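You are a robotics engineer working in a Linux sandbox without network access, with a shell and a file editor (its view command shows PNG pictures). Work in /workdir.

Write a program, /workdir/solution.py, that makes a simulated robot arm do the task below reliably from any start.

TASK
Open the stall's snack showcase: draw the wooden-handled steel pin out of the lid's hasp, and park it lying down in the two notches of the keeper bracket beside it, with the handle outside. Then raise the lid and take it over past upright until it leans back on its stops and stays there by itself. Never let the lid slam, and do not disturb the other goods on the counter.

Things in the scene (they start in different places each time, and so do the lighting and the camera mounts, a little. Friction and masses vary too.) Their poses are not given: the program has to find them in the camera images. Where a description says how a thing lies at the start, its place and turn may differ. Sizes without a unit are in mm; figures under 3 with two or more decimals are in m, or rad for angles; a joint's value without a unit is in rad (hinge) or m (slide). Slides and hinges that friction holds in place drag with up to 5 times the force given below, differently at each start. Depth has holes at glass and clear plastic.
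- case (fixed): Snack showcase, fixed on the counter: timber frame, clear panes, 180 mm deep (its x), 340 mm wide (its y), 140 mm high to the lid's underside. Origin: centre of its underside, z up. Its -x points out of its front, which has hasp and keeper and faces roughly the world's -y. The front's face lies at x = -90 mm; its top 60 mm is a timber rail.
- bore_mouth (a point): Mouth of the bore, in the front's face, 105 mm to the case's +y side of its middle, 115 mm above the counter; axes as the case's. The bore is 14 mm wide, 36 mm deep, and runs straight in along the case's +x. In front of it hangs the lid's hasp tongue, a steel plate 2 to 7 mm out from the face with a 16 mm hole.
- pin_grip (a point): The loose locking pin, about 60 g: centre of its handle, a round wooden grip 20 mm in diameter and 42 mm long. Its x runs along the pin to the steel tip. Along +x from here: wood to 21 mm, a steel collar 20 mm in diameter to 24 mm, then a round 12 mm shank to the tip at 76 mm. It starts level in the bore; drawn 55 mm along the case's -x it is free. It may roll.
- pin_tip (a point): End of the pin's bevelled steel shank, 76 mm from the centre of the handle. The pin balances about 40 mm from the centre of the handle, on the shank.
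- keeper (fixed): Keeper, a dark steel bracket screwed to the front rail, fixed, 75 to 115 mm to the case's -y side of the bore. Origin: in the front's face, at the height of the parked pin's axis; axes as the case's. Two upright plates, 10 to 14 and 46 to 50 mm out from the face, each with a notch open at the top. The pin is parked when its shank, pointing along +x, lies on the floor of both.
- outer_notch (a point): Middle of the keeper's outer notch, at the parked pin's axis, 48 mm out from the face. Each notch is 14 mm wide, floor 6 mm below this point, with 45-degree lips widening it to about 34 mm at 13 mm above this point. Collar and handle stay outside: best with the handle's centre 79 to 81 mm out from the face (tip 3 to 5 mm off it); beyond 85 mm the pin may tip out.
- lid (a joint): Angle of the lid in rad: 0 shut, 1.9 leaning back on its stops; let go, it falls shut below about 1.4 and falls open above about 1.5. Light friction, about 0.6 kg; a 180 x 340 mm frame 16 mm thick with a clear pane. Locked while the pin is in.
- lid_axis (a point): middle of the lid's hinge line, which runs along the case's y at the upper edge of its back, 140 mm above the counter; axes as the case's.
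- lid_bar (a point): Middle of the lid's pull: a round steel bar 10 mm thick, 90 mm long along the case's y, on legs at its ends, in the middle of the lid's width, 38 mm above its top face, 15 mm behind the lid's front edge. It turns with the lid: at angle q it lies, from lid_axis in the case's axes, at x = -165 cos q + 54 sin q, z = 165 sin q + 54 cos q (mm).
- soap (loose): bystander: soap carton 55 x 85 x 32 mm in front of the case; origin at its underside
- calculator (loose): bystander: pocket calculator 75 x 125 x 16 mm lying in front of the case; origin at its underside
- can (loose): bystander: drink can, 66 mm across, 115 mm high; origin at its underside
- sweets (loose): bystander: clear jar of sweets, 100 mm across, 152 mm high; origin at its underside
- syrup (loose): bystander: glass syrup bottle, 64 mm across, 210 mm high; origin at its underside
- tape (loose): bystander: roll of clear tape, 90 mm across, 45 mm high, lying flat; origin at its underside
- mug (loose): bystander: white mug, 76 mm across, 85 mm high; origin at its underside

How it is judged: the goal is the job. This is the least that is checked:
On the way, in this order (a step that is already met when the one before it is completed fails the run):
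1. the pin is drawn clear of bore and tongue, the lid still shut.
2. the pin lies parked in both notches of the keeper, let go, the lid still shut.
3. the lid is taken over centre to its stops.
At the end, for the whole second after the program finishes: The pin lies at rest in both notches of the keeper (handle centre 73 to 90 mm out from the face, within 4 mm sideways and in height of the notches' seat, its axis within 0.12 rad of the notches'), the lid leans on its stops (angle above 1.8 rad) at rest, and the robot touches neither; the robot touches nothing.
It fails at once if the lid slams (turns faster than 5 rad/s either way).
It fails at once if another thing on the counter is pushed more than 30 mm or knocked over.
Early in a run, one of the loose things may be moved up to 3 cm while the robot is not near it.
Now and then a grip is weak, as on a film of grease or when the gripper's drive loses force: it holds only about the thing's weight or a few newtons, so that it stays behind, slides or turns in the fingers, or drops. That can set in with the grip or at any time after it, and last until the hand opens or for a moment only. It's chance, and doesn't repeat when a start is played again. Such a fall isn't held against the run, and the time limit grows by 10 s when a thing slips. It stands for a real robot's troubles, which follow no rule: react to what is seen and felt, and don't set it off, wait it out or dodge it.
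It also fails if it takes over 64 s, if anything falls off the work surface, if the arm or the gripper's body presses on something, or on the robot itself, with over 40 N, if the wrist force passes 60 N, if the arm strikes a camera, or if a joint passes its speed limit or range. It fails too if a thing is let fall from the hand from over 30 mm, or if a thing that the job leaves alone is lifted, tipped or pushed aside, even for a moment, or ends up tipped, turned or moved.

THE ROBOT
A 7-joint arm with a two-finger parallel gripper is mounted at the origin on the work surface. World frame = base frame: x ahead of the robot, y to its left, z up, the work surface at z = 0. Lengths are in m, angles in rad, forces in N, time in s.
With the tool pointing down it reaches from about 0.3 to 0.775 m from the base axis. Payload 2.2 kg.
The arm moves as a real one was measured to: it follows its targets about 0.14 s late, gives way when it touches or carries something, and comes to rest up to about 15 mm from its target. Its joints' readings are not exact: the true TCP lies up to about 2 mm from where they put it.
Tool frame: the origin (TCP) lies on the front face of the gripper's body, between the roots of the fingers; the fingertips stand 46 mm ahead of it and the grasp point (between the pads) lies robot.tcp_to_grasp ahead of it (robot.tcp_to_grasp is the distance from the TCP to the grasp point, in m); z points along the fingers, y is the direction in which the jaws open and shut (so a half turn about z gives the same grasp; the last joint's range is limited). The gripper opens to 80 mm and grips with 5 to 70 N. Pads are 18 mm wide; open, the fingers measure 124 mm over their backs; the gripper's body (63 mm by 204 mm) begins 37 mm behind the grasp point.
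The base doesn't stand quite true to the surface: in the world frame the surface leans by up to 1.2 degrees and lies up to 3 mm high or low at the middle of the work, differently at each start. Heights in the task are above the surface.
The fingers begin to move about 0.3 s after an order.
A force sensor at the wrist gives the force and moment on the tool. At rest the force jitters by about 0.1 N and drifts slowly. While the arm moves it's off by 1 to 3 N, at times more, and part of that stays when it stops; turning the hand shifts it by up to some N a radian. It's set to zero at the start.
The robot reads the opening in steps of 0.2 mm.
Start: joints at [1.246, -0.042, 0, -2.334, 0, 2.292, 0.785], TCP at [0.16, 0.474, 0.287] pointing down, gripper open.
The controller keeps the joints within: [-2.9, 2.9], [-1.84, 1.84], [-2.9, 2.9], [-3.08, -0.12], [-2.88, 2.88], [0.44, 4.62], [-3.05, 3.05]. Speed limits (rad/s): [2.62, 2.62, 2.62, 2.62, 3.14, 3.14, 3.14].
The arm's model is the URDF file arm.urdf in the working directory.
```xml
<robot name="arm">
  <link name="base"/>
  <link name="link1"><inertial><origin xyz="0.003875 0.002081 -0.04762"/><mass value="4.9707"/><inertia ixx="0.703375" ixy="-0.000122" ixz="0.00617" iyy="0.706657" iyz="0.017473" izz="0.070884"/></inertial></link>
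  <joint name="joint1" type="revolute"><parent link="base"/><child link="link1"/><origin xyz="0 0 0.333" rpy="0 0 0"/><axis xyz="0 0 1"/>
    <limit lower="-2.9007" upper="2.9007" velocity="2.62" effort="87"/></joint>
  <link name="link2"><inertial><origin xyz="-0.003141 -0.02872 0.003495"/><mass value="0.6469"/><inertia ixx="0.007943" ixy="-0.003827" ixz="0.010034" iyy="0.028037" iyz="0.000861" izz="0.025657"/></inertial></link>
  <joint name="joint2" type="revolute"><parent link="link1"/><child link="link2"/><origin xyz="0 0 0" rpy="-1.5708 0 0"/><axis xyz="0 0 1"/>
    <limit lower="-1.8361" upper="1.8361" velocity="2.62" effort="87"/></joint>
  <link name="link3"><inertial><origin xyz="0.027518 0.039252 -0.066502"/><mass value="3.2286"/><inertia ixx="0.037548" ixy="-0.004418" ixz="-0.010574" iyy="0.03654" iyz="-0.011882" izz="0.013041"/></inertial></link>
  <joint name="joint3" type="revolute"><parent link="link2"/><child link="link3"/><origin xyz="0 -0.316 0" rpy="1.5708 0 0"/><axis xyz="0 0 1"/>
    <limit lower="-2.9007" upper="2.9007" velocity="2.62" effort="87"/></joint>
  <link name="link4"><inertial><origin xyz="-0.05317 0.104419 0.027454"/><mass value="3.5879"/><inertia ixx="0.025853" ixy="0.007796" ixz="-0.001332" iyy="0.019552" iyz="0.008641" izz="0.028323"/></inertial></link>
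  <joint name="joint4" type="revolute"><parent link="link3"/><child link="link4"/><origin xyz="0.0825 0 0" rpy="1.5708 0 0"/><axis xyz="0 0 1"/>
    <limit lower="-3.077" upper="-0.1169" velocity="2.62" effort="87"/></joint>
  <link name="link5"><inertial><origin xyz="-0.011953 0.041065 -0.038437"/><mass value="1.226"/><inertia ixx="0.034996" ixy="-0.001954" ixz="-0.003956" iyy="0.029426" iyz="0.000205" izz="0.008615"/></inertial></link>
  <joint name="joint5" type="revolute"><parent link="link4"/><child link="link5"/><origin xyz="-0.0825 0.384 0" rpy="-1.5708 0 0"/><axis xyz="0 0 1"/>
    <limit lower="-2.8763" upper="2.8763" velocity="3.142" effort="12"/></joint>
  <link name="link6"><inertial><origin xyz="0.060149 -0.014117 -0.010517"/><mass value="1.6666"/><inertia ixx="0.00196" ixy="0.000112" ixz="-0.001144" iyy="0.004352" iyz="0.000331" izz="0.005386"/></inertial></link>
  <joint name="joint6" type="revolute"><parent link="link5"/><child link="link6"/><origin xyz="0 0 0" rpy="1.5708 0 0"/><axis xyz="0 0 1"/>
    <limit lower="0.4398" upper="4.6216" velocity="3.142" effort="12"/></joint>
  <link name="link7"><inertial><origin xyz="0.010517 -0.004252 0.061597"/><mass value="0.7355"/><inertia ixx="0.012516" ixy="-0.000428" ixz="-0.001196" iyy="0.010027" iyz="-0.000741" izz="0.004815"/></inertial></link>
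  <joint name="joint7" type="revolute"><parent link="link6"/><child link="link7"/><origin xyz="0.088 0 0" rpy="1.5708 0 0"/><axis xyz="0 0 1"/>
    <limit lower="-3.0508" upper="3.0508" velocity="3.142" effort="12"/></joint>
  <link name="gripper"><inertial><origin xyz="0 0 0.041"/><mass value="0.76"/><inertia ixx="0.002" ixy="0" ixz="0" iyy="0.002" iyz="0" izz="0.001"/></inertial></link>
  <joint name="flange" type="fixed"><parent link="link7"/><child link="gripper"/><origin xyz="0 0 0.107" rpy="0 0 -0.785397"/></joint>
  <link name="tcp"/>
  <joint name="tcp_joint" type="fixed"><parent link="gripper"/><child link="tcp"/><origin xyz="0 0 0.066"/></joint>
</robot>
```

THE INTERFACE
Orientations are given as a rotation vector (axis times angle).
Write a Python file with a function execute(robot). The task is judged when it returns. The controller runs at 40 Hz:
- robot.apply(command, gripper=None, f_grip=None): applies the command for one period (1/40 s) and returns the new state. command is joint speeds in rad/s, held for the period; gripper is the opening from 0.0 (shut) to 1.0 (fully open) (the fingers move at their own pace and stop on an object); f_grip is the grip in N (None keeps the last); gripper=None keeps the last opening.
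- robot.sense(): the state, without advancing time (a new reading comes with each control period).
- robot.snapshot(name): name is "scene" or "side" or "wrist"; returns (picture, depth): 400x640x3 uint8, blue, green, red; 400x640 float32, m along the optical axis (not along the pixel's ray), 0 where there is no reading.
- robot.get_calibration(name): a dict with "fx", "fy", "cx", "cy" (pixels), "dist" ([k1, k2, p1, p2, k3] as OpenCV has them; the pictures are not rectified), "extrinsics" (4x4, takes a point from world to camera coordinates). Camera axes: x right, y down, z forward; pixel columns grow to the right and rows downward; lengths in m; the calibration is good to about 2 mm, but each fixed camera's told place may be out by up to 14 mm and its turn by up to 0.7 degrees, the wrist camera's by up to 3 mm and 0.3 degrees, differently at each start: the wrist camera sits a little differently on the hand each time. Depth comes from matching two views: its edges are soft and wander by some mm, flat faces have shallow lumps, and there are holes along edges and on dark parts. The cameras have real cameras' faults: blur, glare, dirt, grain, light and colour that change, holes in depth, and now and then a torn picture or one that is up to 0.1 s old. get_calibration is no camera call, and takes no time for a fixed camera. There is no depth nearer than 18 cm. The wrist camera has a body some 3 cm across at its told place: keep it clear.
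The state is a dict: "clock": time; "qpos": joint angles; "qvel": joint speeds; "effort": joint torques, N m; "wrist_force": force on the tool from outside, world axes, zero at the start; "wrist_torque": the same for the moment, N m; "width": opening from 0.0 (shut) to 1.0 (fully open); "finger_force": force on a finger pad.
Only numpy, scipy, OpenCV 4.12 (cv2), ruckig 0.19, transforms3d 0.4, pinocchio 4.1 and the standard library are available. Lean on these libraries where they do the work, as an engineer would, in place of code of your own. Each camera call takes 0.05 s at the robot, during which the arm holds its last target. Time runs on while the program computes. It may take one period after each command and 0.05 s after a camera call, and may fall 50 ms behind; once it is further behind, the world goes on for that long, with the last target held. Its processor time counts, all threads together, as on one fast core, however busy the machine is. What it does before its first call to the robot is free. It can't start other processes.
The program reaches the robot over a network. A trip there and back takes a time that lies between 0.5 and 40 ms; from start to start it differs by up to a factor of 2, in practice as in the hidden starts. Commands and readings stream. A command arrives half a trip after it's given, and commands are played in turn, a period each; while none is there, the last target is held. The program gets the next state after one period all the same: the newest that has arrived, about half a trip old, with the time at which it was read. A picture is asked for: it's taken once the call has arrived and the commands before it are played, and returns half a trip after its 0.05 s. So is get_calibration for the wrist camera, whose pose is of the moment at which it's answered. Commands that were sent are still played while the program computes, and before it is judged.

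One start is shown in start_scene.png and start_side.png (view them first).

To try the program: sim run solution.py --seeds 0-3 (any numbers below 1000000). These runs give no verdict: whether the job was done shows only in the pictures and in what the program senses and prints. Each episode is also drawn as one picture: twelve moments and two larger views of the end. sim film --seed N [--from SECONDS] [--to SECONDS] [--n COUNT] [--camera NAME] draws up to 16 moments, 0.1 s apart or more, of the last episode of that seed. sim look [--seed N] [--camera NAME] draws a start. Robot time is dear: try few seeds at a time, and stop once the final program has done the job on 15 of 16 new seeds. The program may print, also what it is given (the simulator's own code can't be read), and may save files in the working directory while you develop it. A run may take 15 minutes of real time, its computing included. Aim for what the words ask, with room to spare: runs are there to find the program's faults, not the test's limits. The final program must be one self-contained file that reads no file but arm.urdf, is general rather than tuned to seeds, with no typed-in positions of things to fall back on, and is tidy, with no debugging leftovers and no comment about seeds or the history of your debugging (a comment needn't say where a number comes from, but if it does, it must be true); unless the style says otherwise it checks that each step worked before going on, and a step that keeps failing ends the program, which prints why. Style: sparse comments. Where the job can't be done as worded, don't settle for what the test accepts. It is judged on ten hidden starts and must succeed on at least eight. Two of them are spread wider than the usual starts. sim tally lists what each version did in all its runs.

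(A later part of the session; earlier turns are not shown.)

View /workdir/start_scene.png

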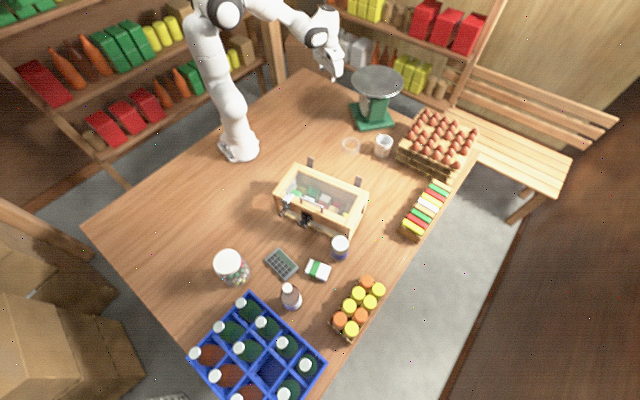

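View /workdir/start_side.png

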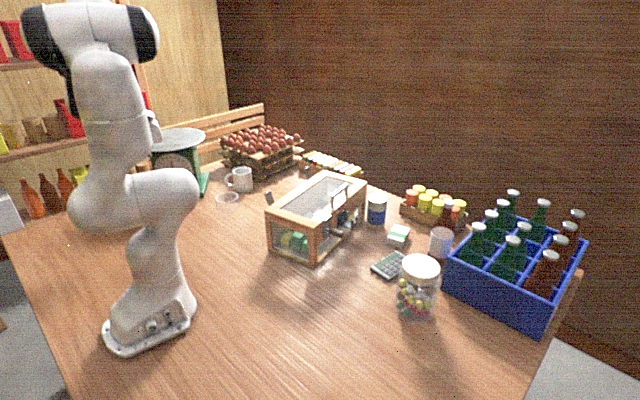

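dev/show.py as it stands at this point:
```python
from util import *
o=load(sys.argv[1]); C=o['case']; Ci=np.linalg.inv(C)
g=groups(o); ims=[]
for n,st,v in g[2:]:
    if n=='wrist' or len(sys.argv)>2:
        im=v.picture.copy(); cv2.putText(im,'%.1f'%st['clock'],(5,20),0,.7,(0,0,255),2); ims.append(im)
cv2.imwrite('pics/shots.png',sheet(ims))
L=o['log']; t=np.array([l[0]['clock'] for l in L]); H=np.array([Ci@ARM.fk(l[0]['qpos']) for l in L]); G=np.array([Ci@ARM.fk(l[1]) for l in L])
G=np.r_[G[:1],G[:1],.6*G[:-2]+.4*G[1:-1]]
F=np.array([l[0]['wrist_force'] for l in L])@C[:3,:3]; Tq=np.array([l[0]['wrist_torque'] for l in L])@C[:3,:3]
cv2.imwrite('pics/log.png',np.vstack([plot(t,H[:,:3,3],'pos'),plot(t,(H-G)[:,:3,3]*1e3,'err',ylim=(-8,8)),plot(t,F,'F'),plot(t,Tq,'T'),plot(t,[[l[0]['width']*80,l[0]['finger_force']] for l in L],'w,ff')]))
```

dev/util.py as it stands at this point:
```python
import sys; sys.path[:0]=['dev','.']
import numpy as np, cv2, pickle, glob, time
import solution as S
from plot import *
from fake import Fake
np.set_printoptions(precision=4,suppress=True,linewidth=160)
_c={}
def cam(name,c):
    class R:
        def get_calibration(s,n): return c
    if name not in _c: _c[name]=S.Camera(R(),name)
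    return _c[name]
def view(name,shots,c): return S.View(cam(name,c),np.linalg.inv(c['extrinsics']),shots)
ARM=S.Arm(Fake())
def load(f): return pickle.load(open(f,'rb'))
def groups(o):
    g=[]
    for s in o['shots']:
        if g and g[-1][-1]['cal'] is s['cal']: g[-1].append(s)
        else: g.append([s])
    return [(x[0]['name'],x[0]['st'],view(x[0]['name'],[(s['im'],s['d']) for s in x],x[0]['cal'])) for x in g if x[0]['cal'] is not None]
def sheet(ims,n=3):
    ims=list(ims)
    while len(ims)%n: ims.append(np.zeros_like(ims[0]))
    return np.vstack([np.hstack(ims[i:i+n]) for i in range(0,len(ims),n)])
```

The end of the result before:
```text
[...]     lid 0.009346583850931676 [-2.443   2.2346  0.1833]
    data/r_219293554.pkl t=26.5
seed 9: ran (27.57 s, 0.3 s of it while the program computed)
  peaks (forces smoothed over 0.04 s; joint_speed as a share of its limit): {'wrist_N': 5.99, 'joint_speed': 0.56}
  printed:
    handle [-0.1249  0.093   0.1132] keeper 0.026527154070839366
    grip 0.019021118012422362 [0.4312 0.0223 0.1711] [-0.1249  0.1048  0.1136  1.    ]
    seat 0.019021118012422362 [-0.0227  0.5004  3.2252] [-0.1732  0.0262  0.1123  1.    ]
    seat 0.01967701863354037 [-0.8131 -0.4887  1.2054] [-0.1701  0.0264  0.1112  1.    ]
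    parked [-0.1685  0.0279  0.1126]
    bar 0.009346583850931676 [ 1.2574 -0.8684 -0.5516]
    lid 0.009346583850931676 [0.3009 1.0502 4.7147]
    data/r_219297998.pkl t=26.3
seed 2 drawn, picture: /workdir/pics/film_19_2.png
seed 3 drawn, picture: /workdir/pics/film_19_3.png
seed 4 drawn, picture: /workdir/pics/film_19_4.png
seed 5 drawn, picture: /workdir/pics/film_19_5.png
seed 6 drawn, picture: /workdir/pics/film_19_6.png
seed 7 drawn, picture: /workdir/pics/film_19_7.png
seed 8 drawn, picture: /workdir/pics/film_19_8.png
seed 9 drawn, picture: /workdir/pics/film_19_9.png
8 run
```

```bash
cd /workdir; sim film --seed 4 --from 20 --to 28 --n 12 --camera side;  sim film --seed 6 --from 19 --to 27 --n 12 --camera side; python3 dev/show.py data/r_219288550.pkl; cp pics/log.png pics/log6.png; python3 dev/show.py data/r_219248808.pkl; ls pics
```

View /workdir/pics/log.png

View /workdir/pics/log6.png

View /workdir/pics/film_19_2.png

```text
picture: /workdir/pics/part_0_4.png
picture: /workdir/pics/part_1_6.png
eff.png
film_11_0.png
film_11_1.png
film_19_2.png
film_19_3.png
film_19_4.png
film_19_5.png
film_19_6.png
film_19_7.png
film_19_8.png
film_19_9.png
film_9_0.png
film_9_1.png
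film_9_2.png
log.png
log6.png
part_0_4.png
part_1_6.png
resp.png
sc.png
shots.png
tops.png
tune.png
v1_0.png
v1_1.png
v1_2.png
v2_0.png
v2_1.png
v2_2.png
w.png
```

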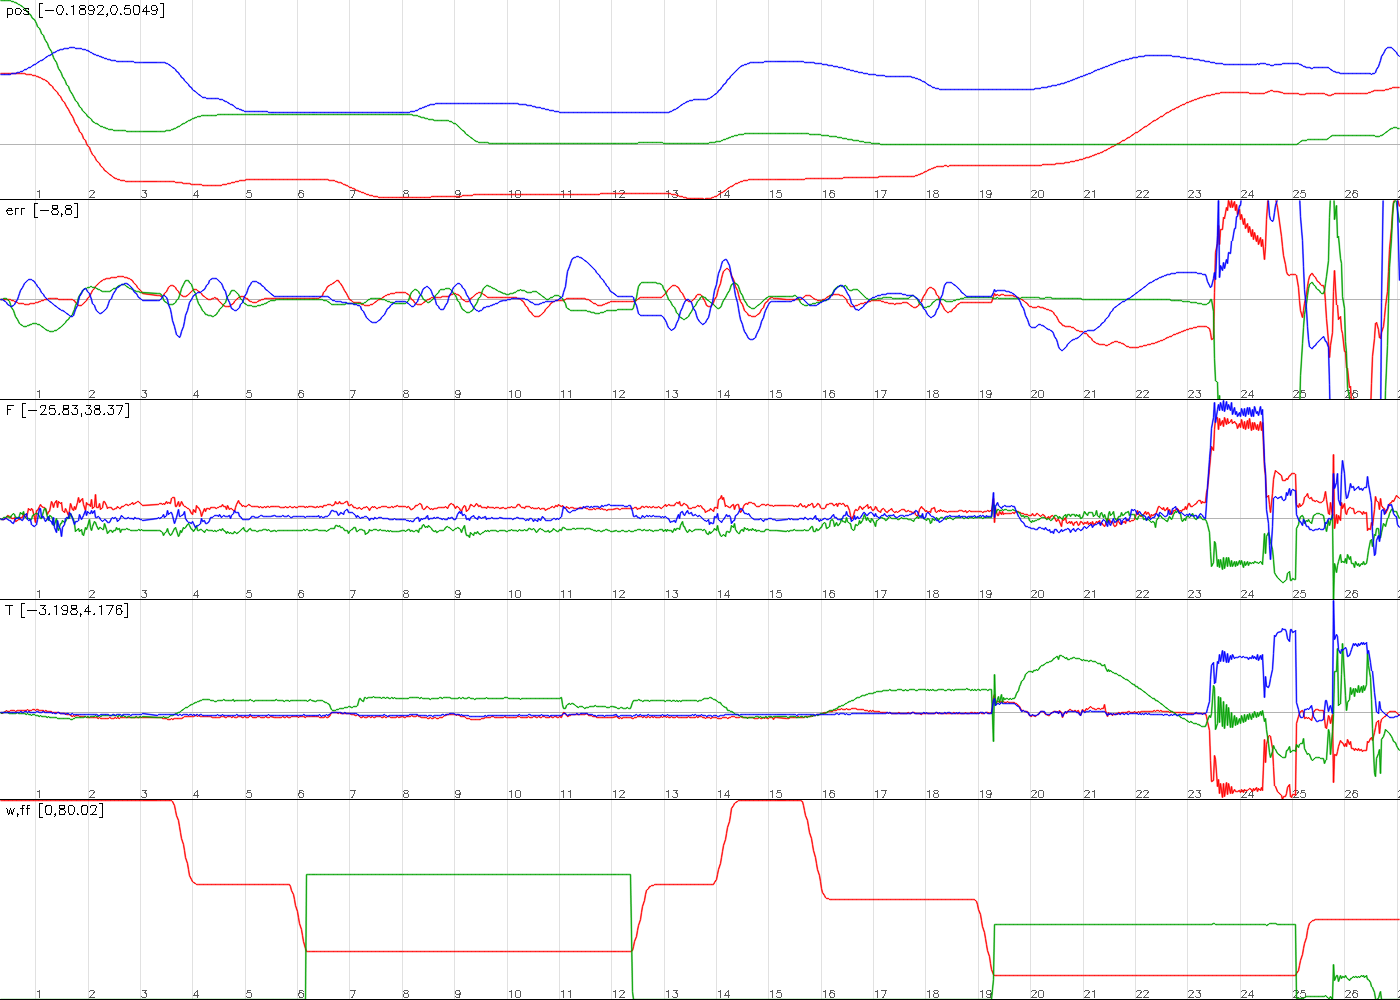

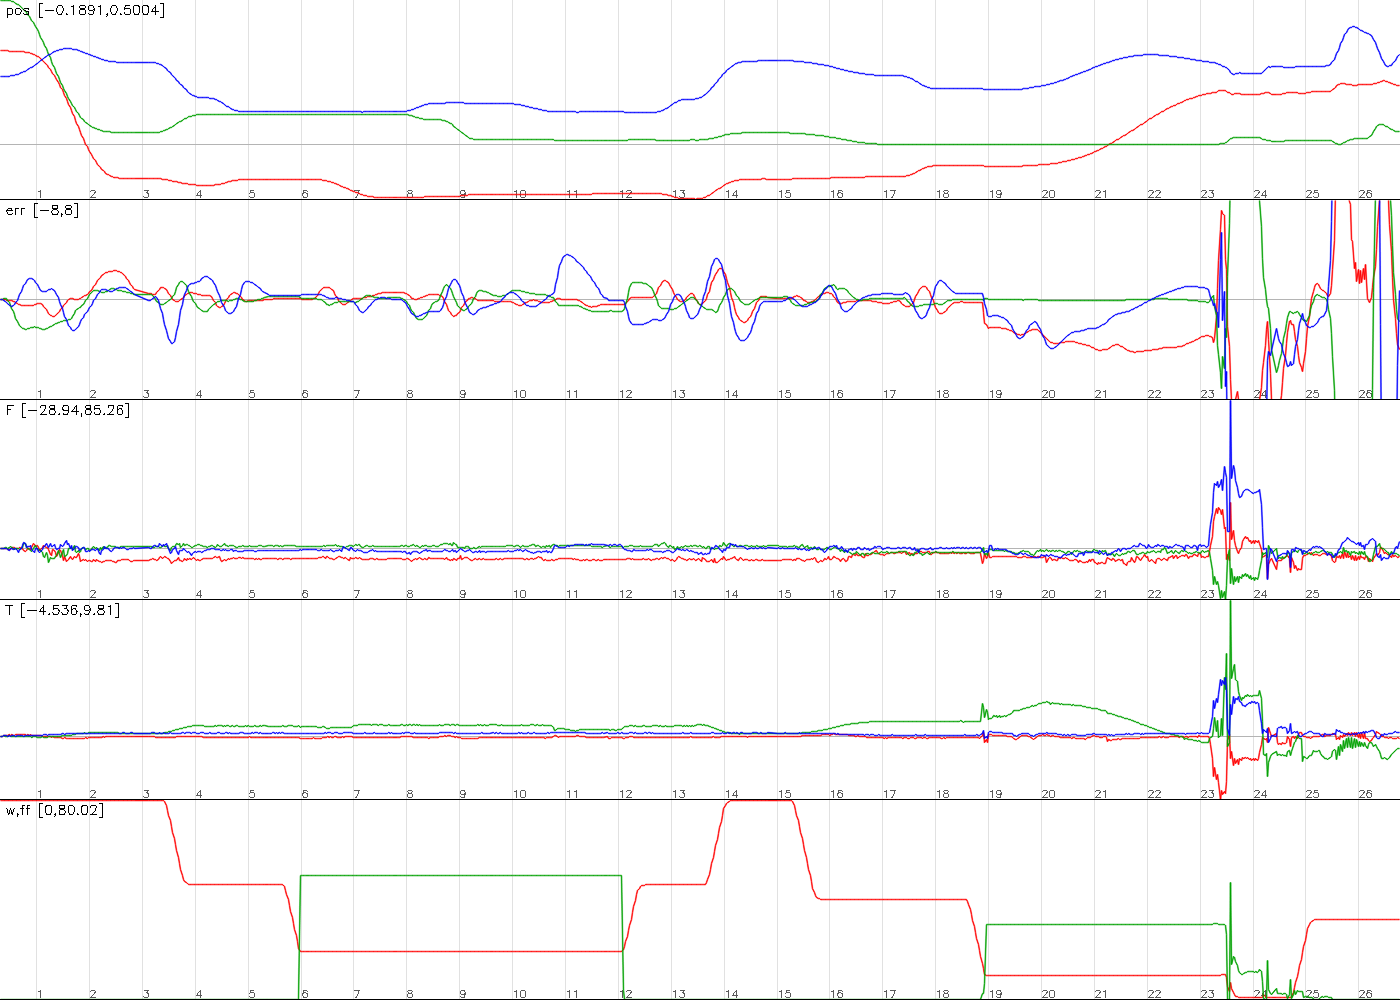

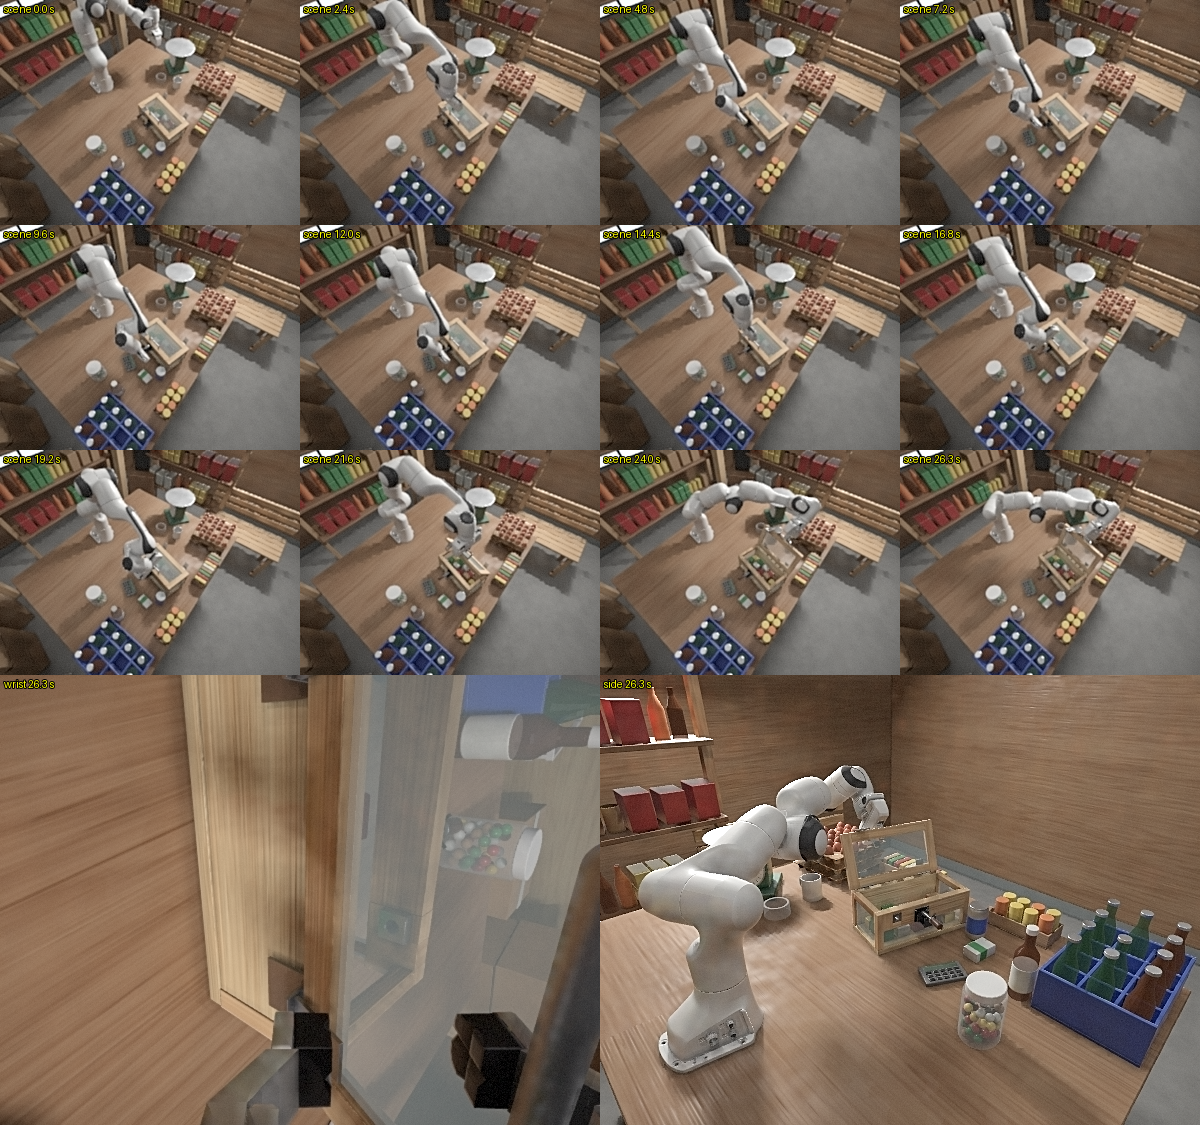

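```bash
cd /workdir; cat > dev/t3.py <<'E'
from util import *
for f in sorted(glob.glob('data/r_*.pkl')):
    o=load(f); C=o['case']; print(f,C[:3,3],round(np.arctan2(C[1,0],C[0,0])-np.pi/2,2))
def bar(angle,tilt,lean,y,back=0):
    b=S.HINGE+S.turn('y',angle)@(-.165,y,.054)
    return S.pose(S.turn('y',tilt)@S.turn('z',-np.pi/2)@np.diag([1.,-1,-1])@S.turn('y',lean),b)@S.shift(z=.001-back)
print(bar(0,0,.3,0))
poses=[(.57,0,0),(.62,.1,-.3),(.62,.1,0),(.62,.1,.3),(.62,-.07,-.3),(.645,.15,-.45),(.645,.05,-.45),(.645,.15,0),(.66,.15,-.5),(.5,-.12,.45),(.645,-.12,.45)]
print(poses)
for last,lean in [(.8,0),(.8,.4),(.65,.3),(.65,.45),(.55,.45),(.55,.6),(.45,.45),(.45,.6),(.6,.75)]:
    r=[]
    for x,y,yaw in poses:
        C=S.pose(S.turn('z',np.pi/2+yaw),(x,y,0)); m=-9
        for T in (bar(1.9,last,lean,.015),bar(1.9,last,lean,.015,.025),bar(0,-.7,lean,.015,.05)):
            q=ARM.posture(C@T); m=max(m,q[3] if abs(ARM.fk(q)-C@T).max()<1e-3 else 0)
        r.append(m)
    print(last,lean,np.round(r,2))
E
python3 dev/t3.py; python3 dev/show.py data/r_219297998.pkl
```

View /workdir/pics/log.png

View /workdir/pics/shots.png

```text
data/r_219107314.pkl [ 0.5479 -0.0568  0.0051] -0.29
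data/r_219111016.pkl [0.5718 0.0348 0.0023] 0.22
data/r_219248808.pkl [0.583  0.1051 0.0011] -0.26
data/r_219249754.pkl [ 0.6007  0.0747 -0.0004] -0.15
data/r_219252524.pkl [ 0.5375 -0.0615 -0.0008] 0.02
data/r_219288550.pkl [0.6243 0.1051 0.0061] -0.1
data/r_219292474.pkl [0.6193 0.1255 0.0079] -0.17
data/r_219293554.pkl [0.5506 0.0376 0.003 ] 0.13
data/r_219297998.pkl [ 0.6272  0.0492 -0.    ] 0.13
[[ 0.     -1.      0.     -0.075 ]
 [-0.9553 -0.     -0.2955 -0.0003]
 [ 0.2955  0.     -0.9553  0.193 ]
 [ 0.      0.      0.      1.    ]]
[(0.57, 0, 0), (0.62, 0.1, -0.3), (0.62, 0.1, 0), (0.62, 0.1, 0.3), (0.62, -0.07, -0.3), (0.645, 0.15, -0.45), (0.645, 0.05, -0.45), (0.645, 0.15, 0), (0.66, 0.15, -0.5), (0.5, -0.12, 0.45), (0.645, -0.12, 0.45)]
0.8 0 [-1.62  0.   -0.94 -1.54 -0.88  0.    0.    0.    0.   -1.53  0.  ]
0.8 0.4 [-2.   -0.87 -1.56 -1.97 -1.53  0.    0.   -1.27  0.   -1.86 -1.24]
0.65 0.3 [-1.97 -0.85 -1.53 -1.88 -1.5   0.    0.   -1.22  0.   -1.78 -1.08]
0.65 0.45 [-2.09 -1.15 -1.69 -2.01 -1.66  0.   -0.77 -1.43  0.   -1.89 -1.31]
0.55 0.45 [-2.12 -1.25 -1.74 -2.01 -1.71  0.   -0.95 -1.49  0.   -1.89 -1.31]
0.55 0.6 [-2.21 -1.43 -1.85 -2.11 -1.83  0.   -1.2  -1.63  0.   -2.   -1.49]
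0.45 0.45 [-2.16 -1.35 -1.78 -2.01 -1.76  0.   -1.1  -1.55  0.   -1.89 -1.31]
0.45 0.6 [-2.23 -1.5  -1.88 -2.11 -1.87 -0.78 -1.29 -1.67  0.    0.   -1.49]
0.6 0.75 [-2.26 -1.54 -1.92 -2.2  -1.9  -0.85 -1.33 -1.71  0.   -2.09 -1.63]
```

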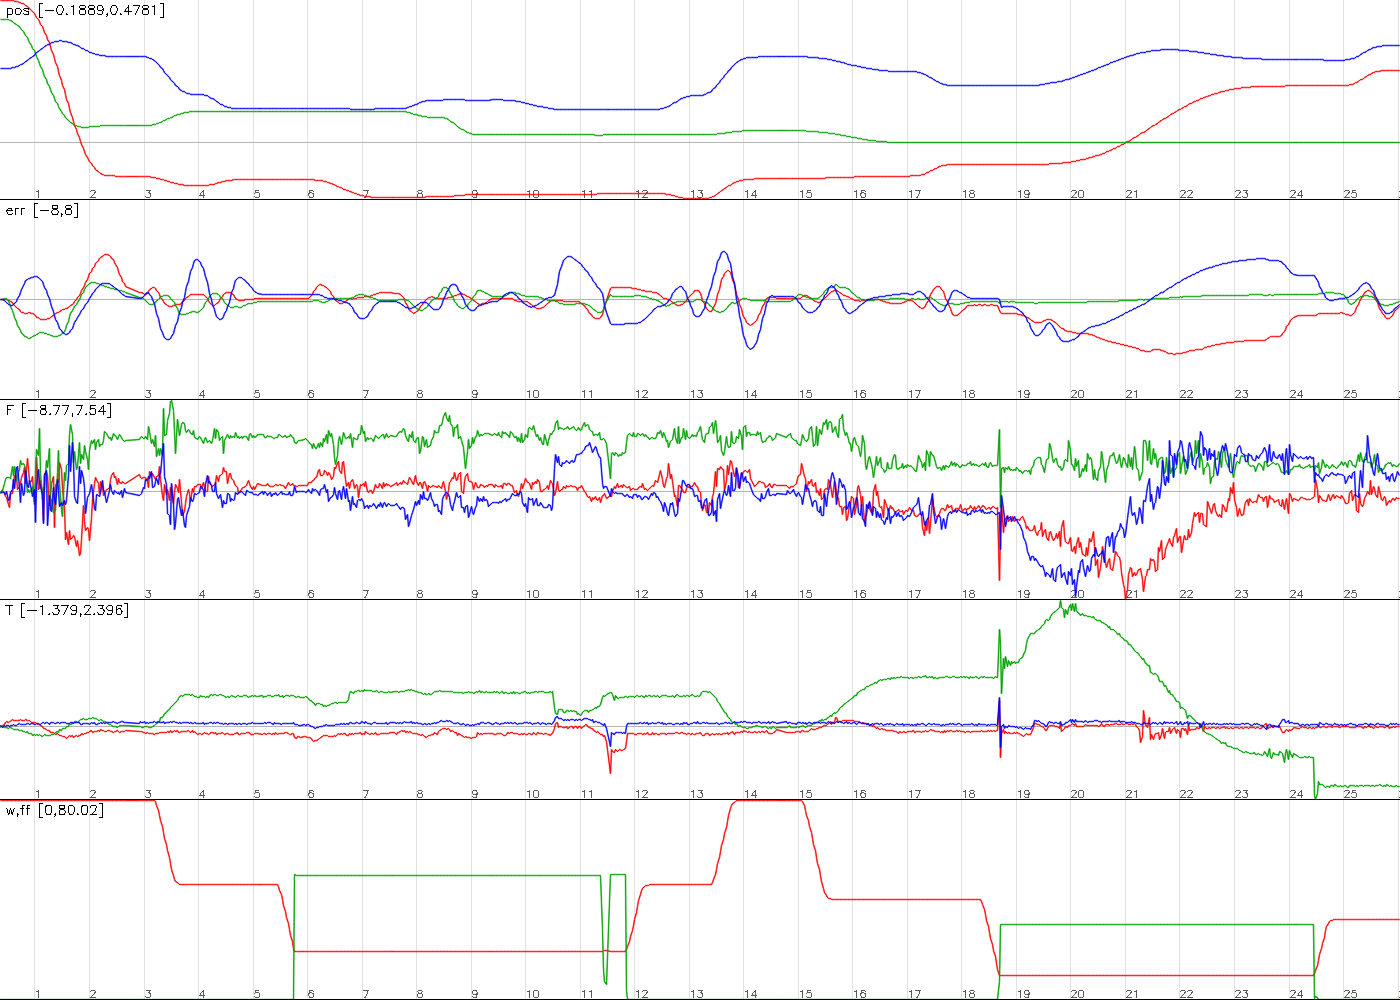

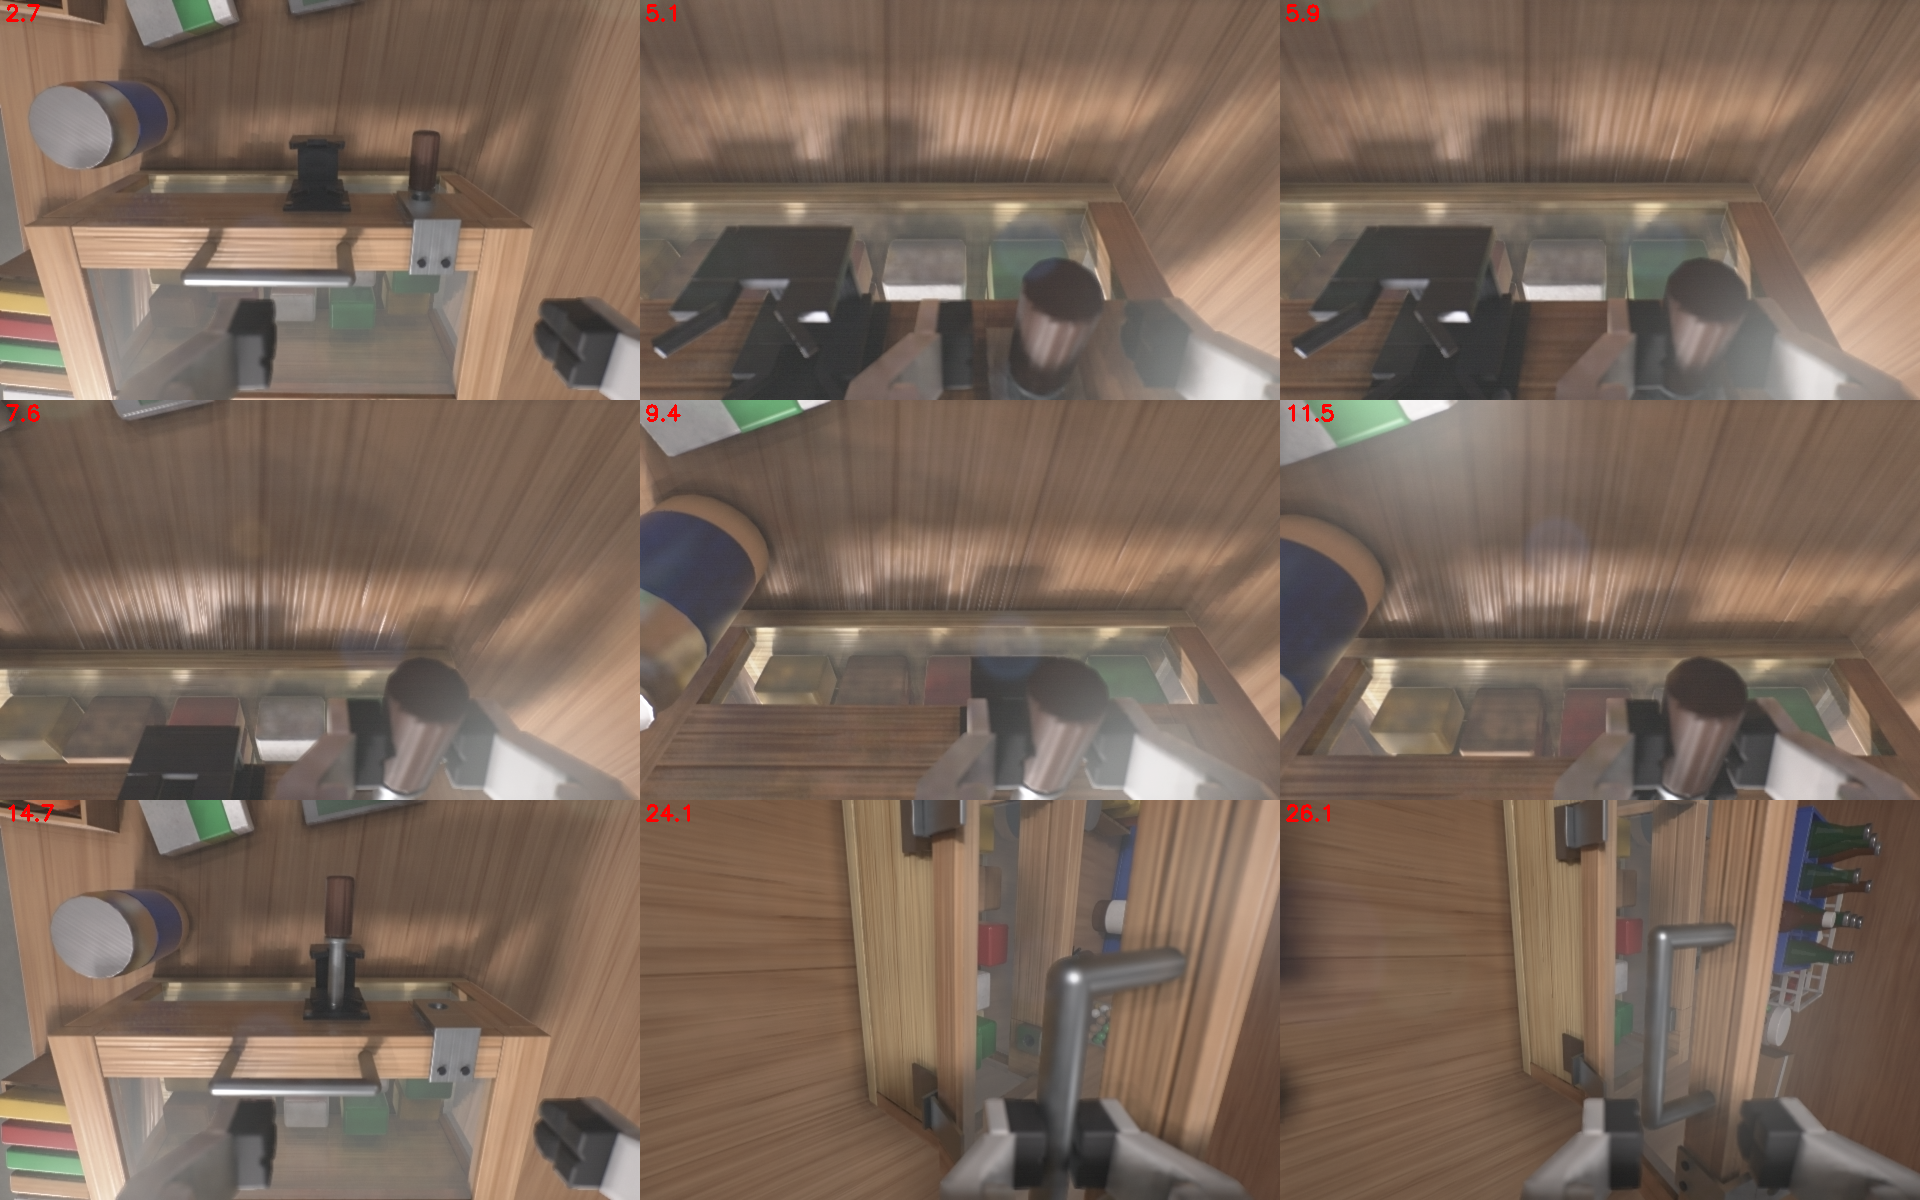

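```bash
cd /workdir; cat > dev/t4.py <<'E'
from util import *
def rim_scores(v,hand,grasp,R=30):
    a=np.linspace(0,2*np.pi,72,endpoint=False)
    rim=np.c_[np.full(72,-.021),.0098*np.cos(a),.0098*np.sin(a)]
    P=S.transform(np.linalg.inv(v.place)@hand@np.linalg.inv(grasp),rim)
    uv=cv2.projectPoints(P,np.zeros(3),np.zeros(3),v.camera.matrix,v.camera.dist)[0][:,0]
    tg=np.roll(uv,-1,0)-np.roll(uv,1,0); n=tg[:,::-1]*[1,-1]; n/=np.linalg.norm(n,axis=1)[:,None]
    n*=np.sign(((uv-uv.mean(0))*n).sum(1))[:,None]
    g=cv2.GaussianBlur(np.log(v.picture.astype(np.float32)+10),(0,0),1.5)
    gx=cv2.Sobel(g,-1,1,0)/8; gy=cv2.Sobel(g,-1,0,1)/8
    mag=np.sqrt((gx**2+gy**2).sum(2,keepdims=True))+.01
    gx/=mag;gy/=mag
    sc=np.zeros((2*R+1,2*R+1))
    for (u,w),m in zip(uv.round().astype(int),n):
        d=gx[w-R:w+R+1,u-R:u+R+1]*m[0]+gy[w-R:w+R+1,u-R:u+R+1]*m[1]
        sc+=(d**2).sum(2)/72
    return sc,uv
rows=[]
for f in sorted(glob.glob('data/r_*.pkl')):
    o=load(f); g=groups(o); row=[];txt=''
    for n,st,v in g[4:8]:
        sc,uv=rim_scores(v,ARM.fk(st['qpos']),S.hand_at_front((0,0,0),.4))
        _,b,_,p=cv2.minMaxLoc(sc); s2=sc.copy(); cv2.circle(s2,p,8,0,-1); txt+=' | %.2f (%d,%d) 2nd %.2f'%(b,p[0]-30,p[1]-30,s2.max())
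        im=v.picture.copy()
        for q in (uv+p-30).round().astype(int)[::3]: cv2.circle(im,q,1,(0,255,0),-1)
        row.append(im[220:400,340:520])
    rows.append(np.vstack(row)); print(f,txt)
    C=o['case']; P=np.vstack([S.within(v.points(C),(-.5,-.16),(-.3,.3),(.135,.26)) for n,st,v in g[:2]])
    print('   tall: min x_out',[ (round(-.09-np.percentile(Q[:,0],99),3) if len(Q)>10 else None) for Q in (S.within(P,y=(-.3,-.14)),S.within(P,y=(-.14,.3)))])
cv2.imwrite('pics/rim.png',np.hstack(rows))
E
python3 dev/t4.py
```

View /workdir/pics/rim.png

```text
data/r_219107314.pkl  | 0.73 (5,5) 2nd 0.55 | 0.67 (6,6) 2nd 0.52 | 0.65 (5,3) 2nd 0.61 | 0.76 (5,4) 2nd 0.60
   tall: min x_out [np.float64(0.201), np.float64(0.318)]
data/r_219111016.pkl  | 0.57 (-13,5) 2nd 0.48 | 0.60 (-9,8) 2nd 0.47 | 0.59 (-14,6) 2nd 0.52 | 0.62 (-10,8) 2nd 0.53
   tall: min x_out [None, np.float64(0.296)]
data/r_219248808.pkl  | 0.70 (2,5) 2nd 0.63 | 0.73 (2,8) 2nd 0.63 | 0.72 (-1,5) 2nd 0.62 | 0.74 (2,5) 2nd 0.61
   tall: min x_out [np.float64(0.344), None]
data/r_219249754.pkl  | 0.74 (8,5) 2nd 0.63 | 0.77 (7,4) 2nd 0.63 | 0.77 (4,2) 2nd 0.68 | 0.77 (8,4) 2nd 0.67
   tall: min x_out [np.float64(0.371), np.float64(0.351)]
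data/r_219252524.pkl  | 0.65 (2,4) 2nd 0.59 | 0.76 (7,6) 2nd 0.63 | 0.73 (3,3) 2nd 0.64 | 0.75 (5,4) 2nd 0.56
   tall: min x_out [np.float64(0.225), np.float64(0.285)]
data/r_219288550.pkl  | 0.67 (6,-2) 2nd 0.51 | 0.63 (7,-3) 2nd 0.52 | 0.65 (5,-3) 2nd 0.51 | 0.61 (7,-1) 2nd 0.51
   tall: min x_out [None, np.float64(0.358)]
data/r_219292474.pkl  | 0.75 (-2,0) 2nd 0.57 | 0.73 (-2,0) 2nd 0.55 | 0.76 (-5,-2) 2nd 0.62 | 0.77 (-2,0) 2nd 0.64
   tall: min x_out [np.float64(0.349), np.float64(0.378)]
data/r_219293554.pkl  | 0.65 (-5,-1) 2nd 0.49 | 0.73 (-4,0) 2nd 0.57 | 0.72 (-7,-2) 2nd 0.57 | 0.74 (-5,-1) 2nd 0.50
   tall: min x_out [None, np.float64(0.353)]
data/r_219297998.pkl  | 0.68 (6,2) 2nd 0.47 | 0.64 (7,2) 2nd 0.41 | 0.59 (6,1) 2nd 0.41 | 0.68 (6,1) 2nd 0.52
   tall: min x_out [None, np.float64(0.353)]
```

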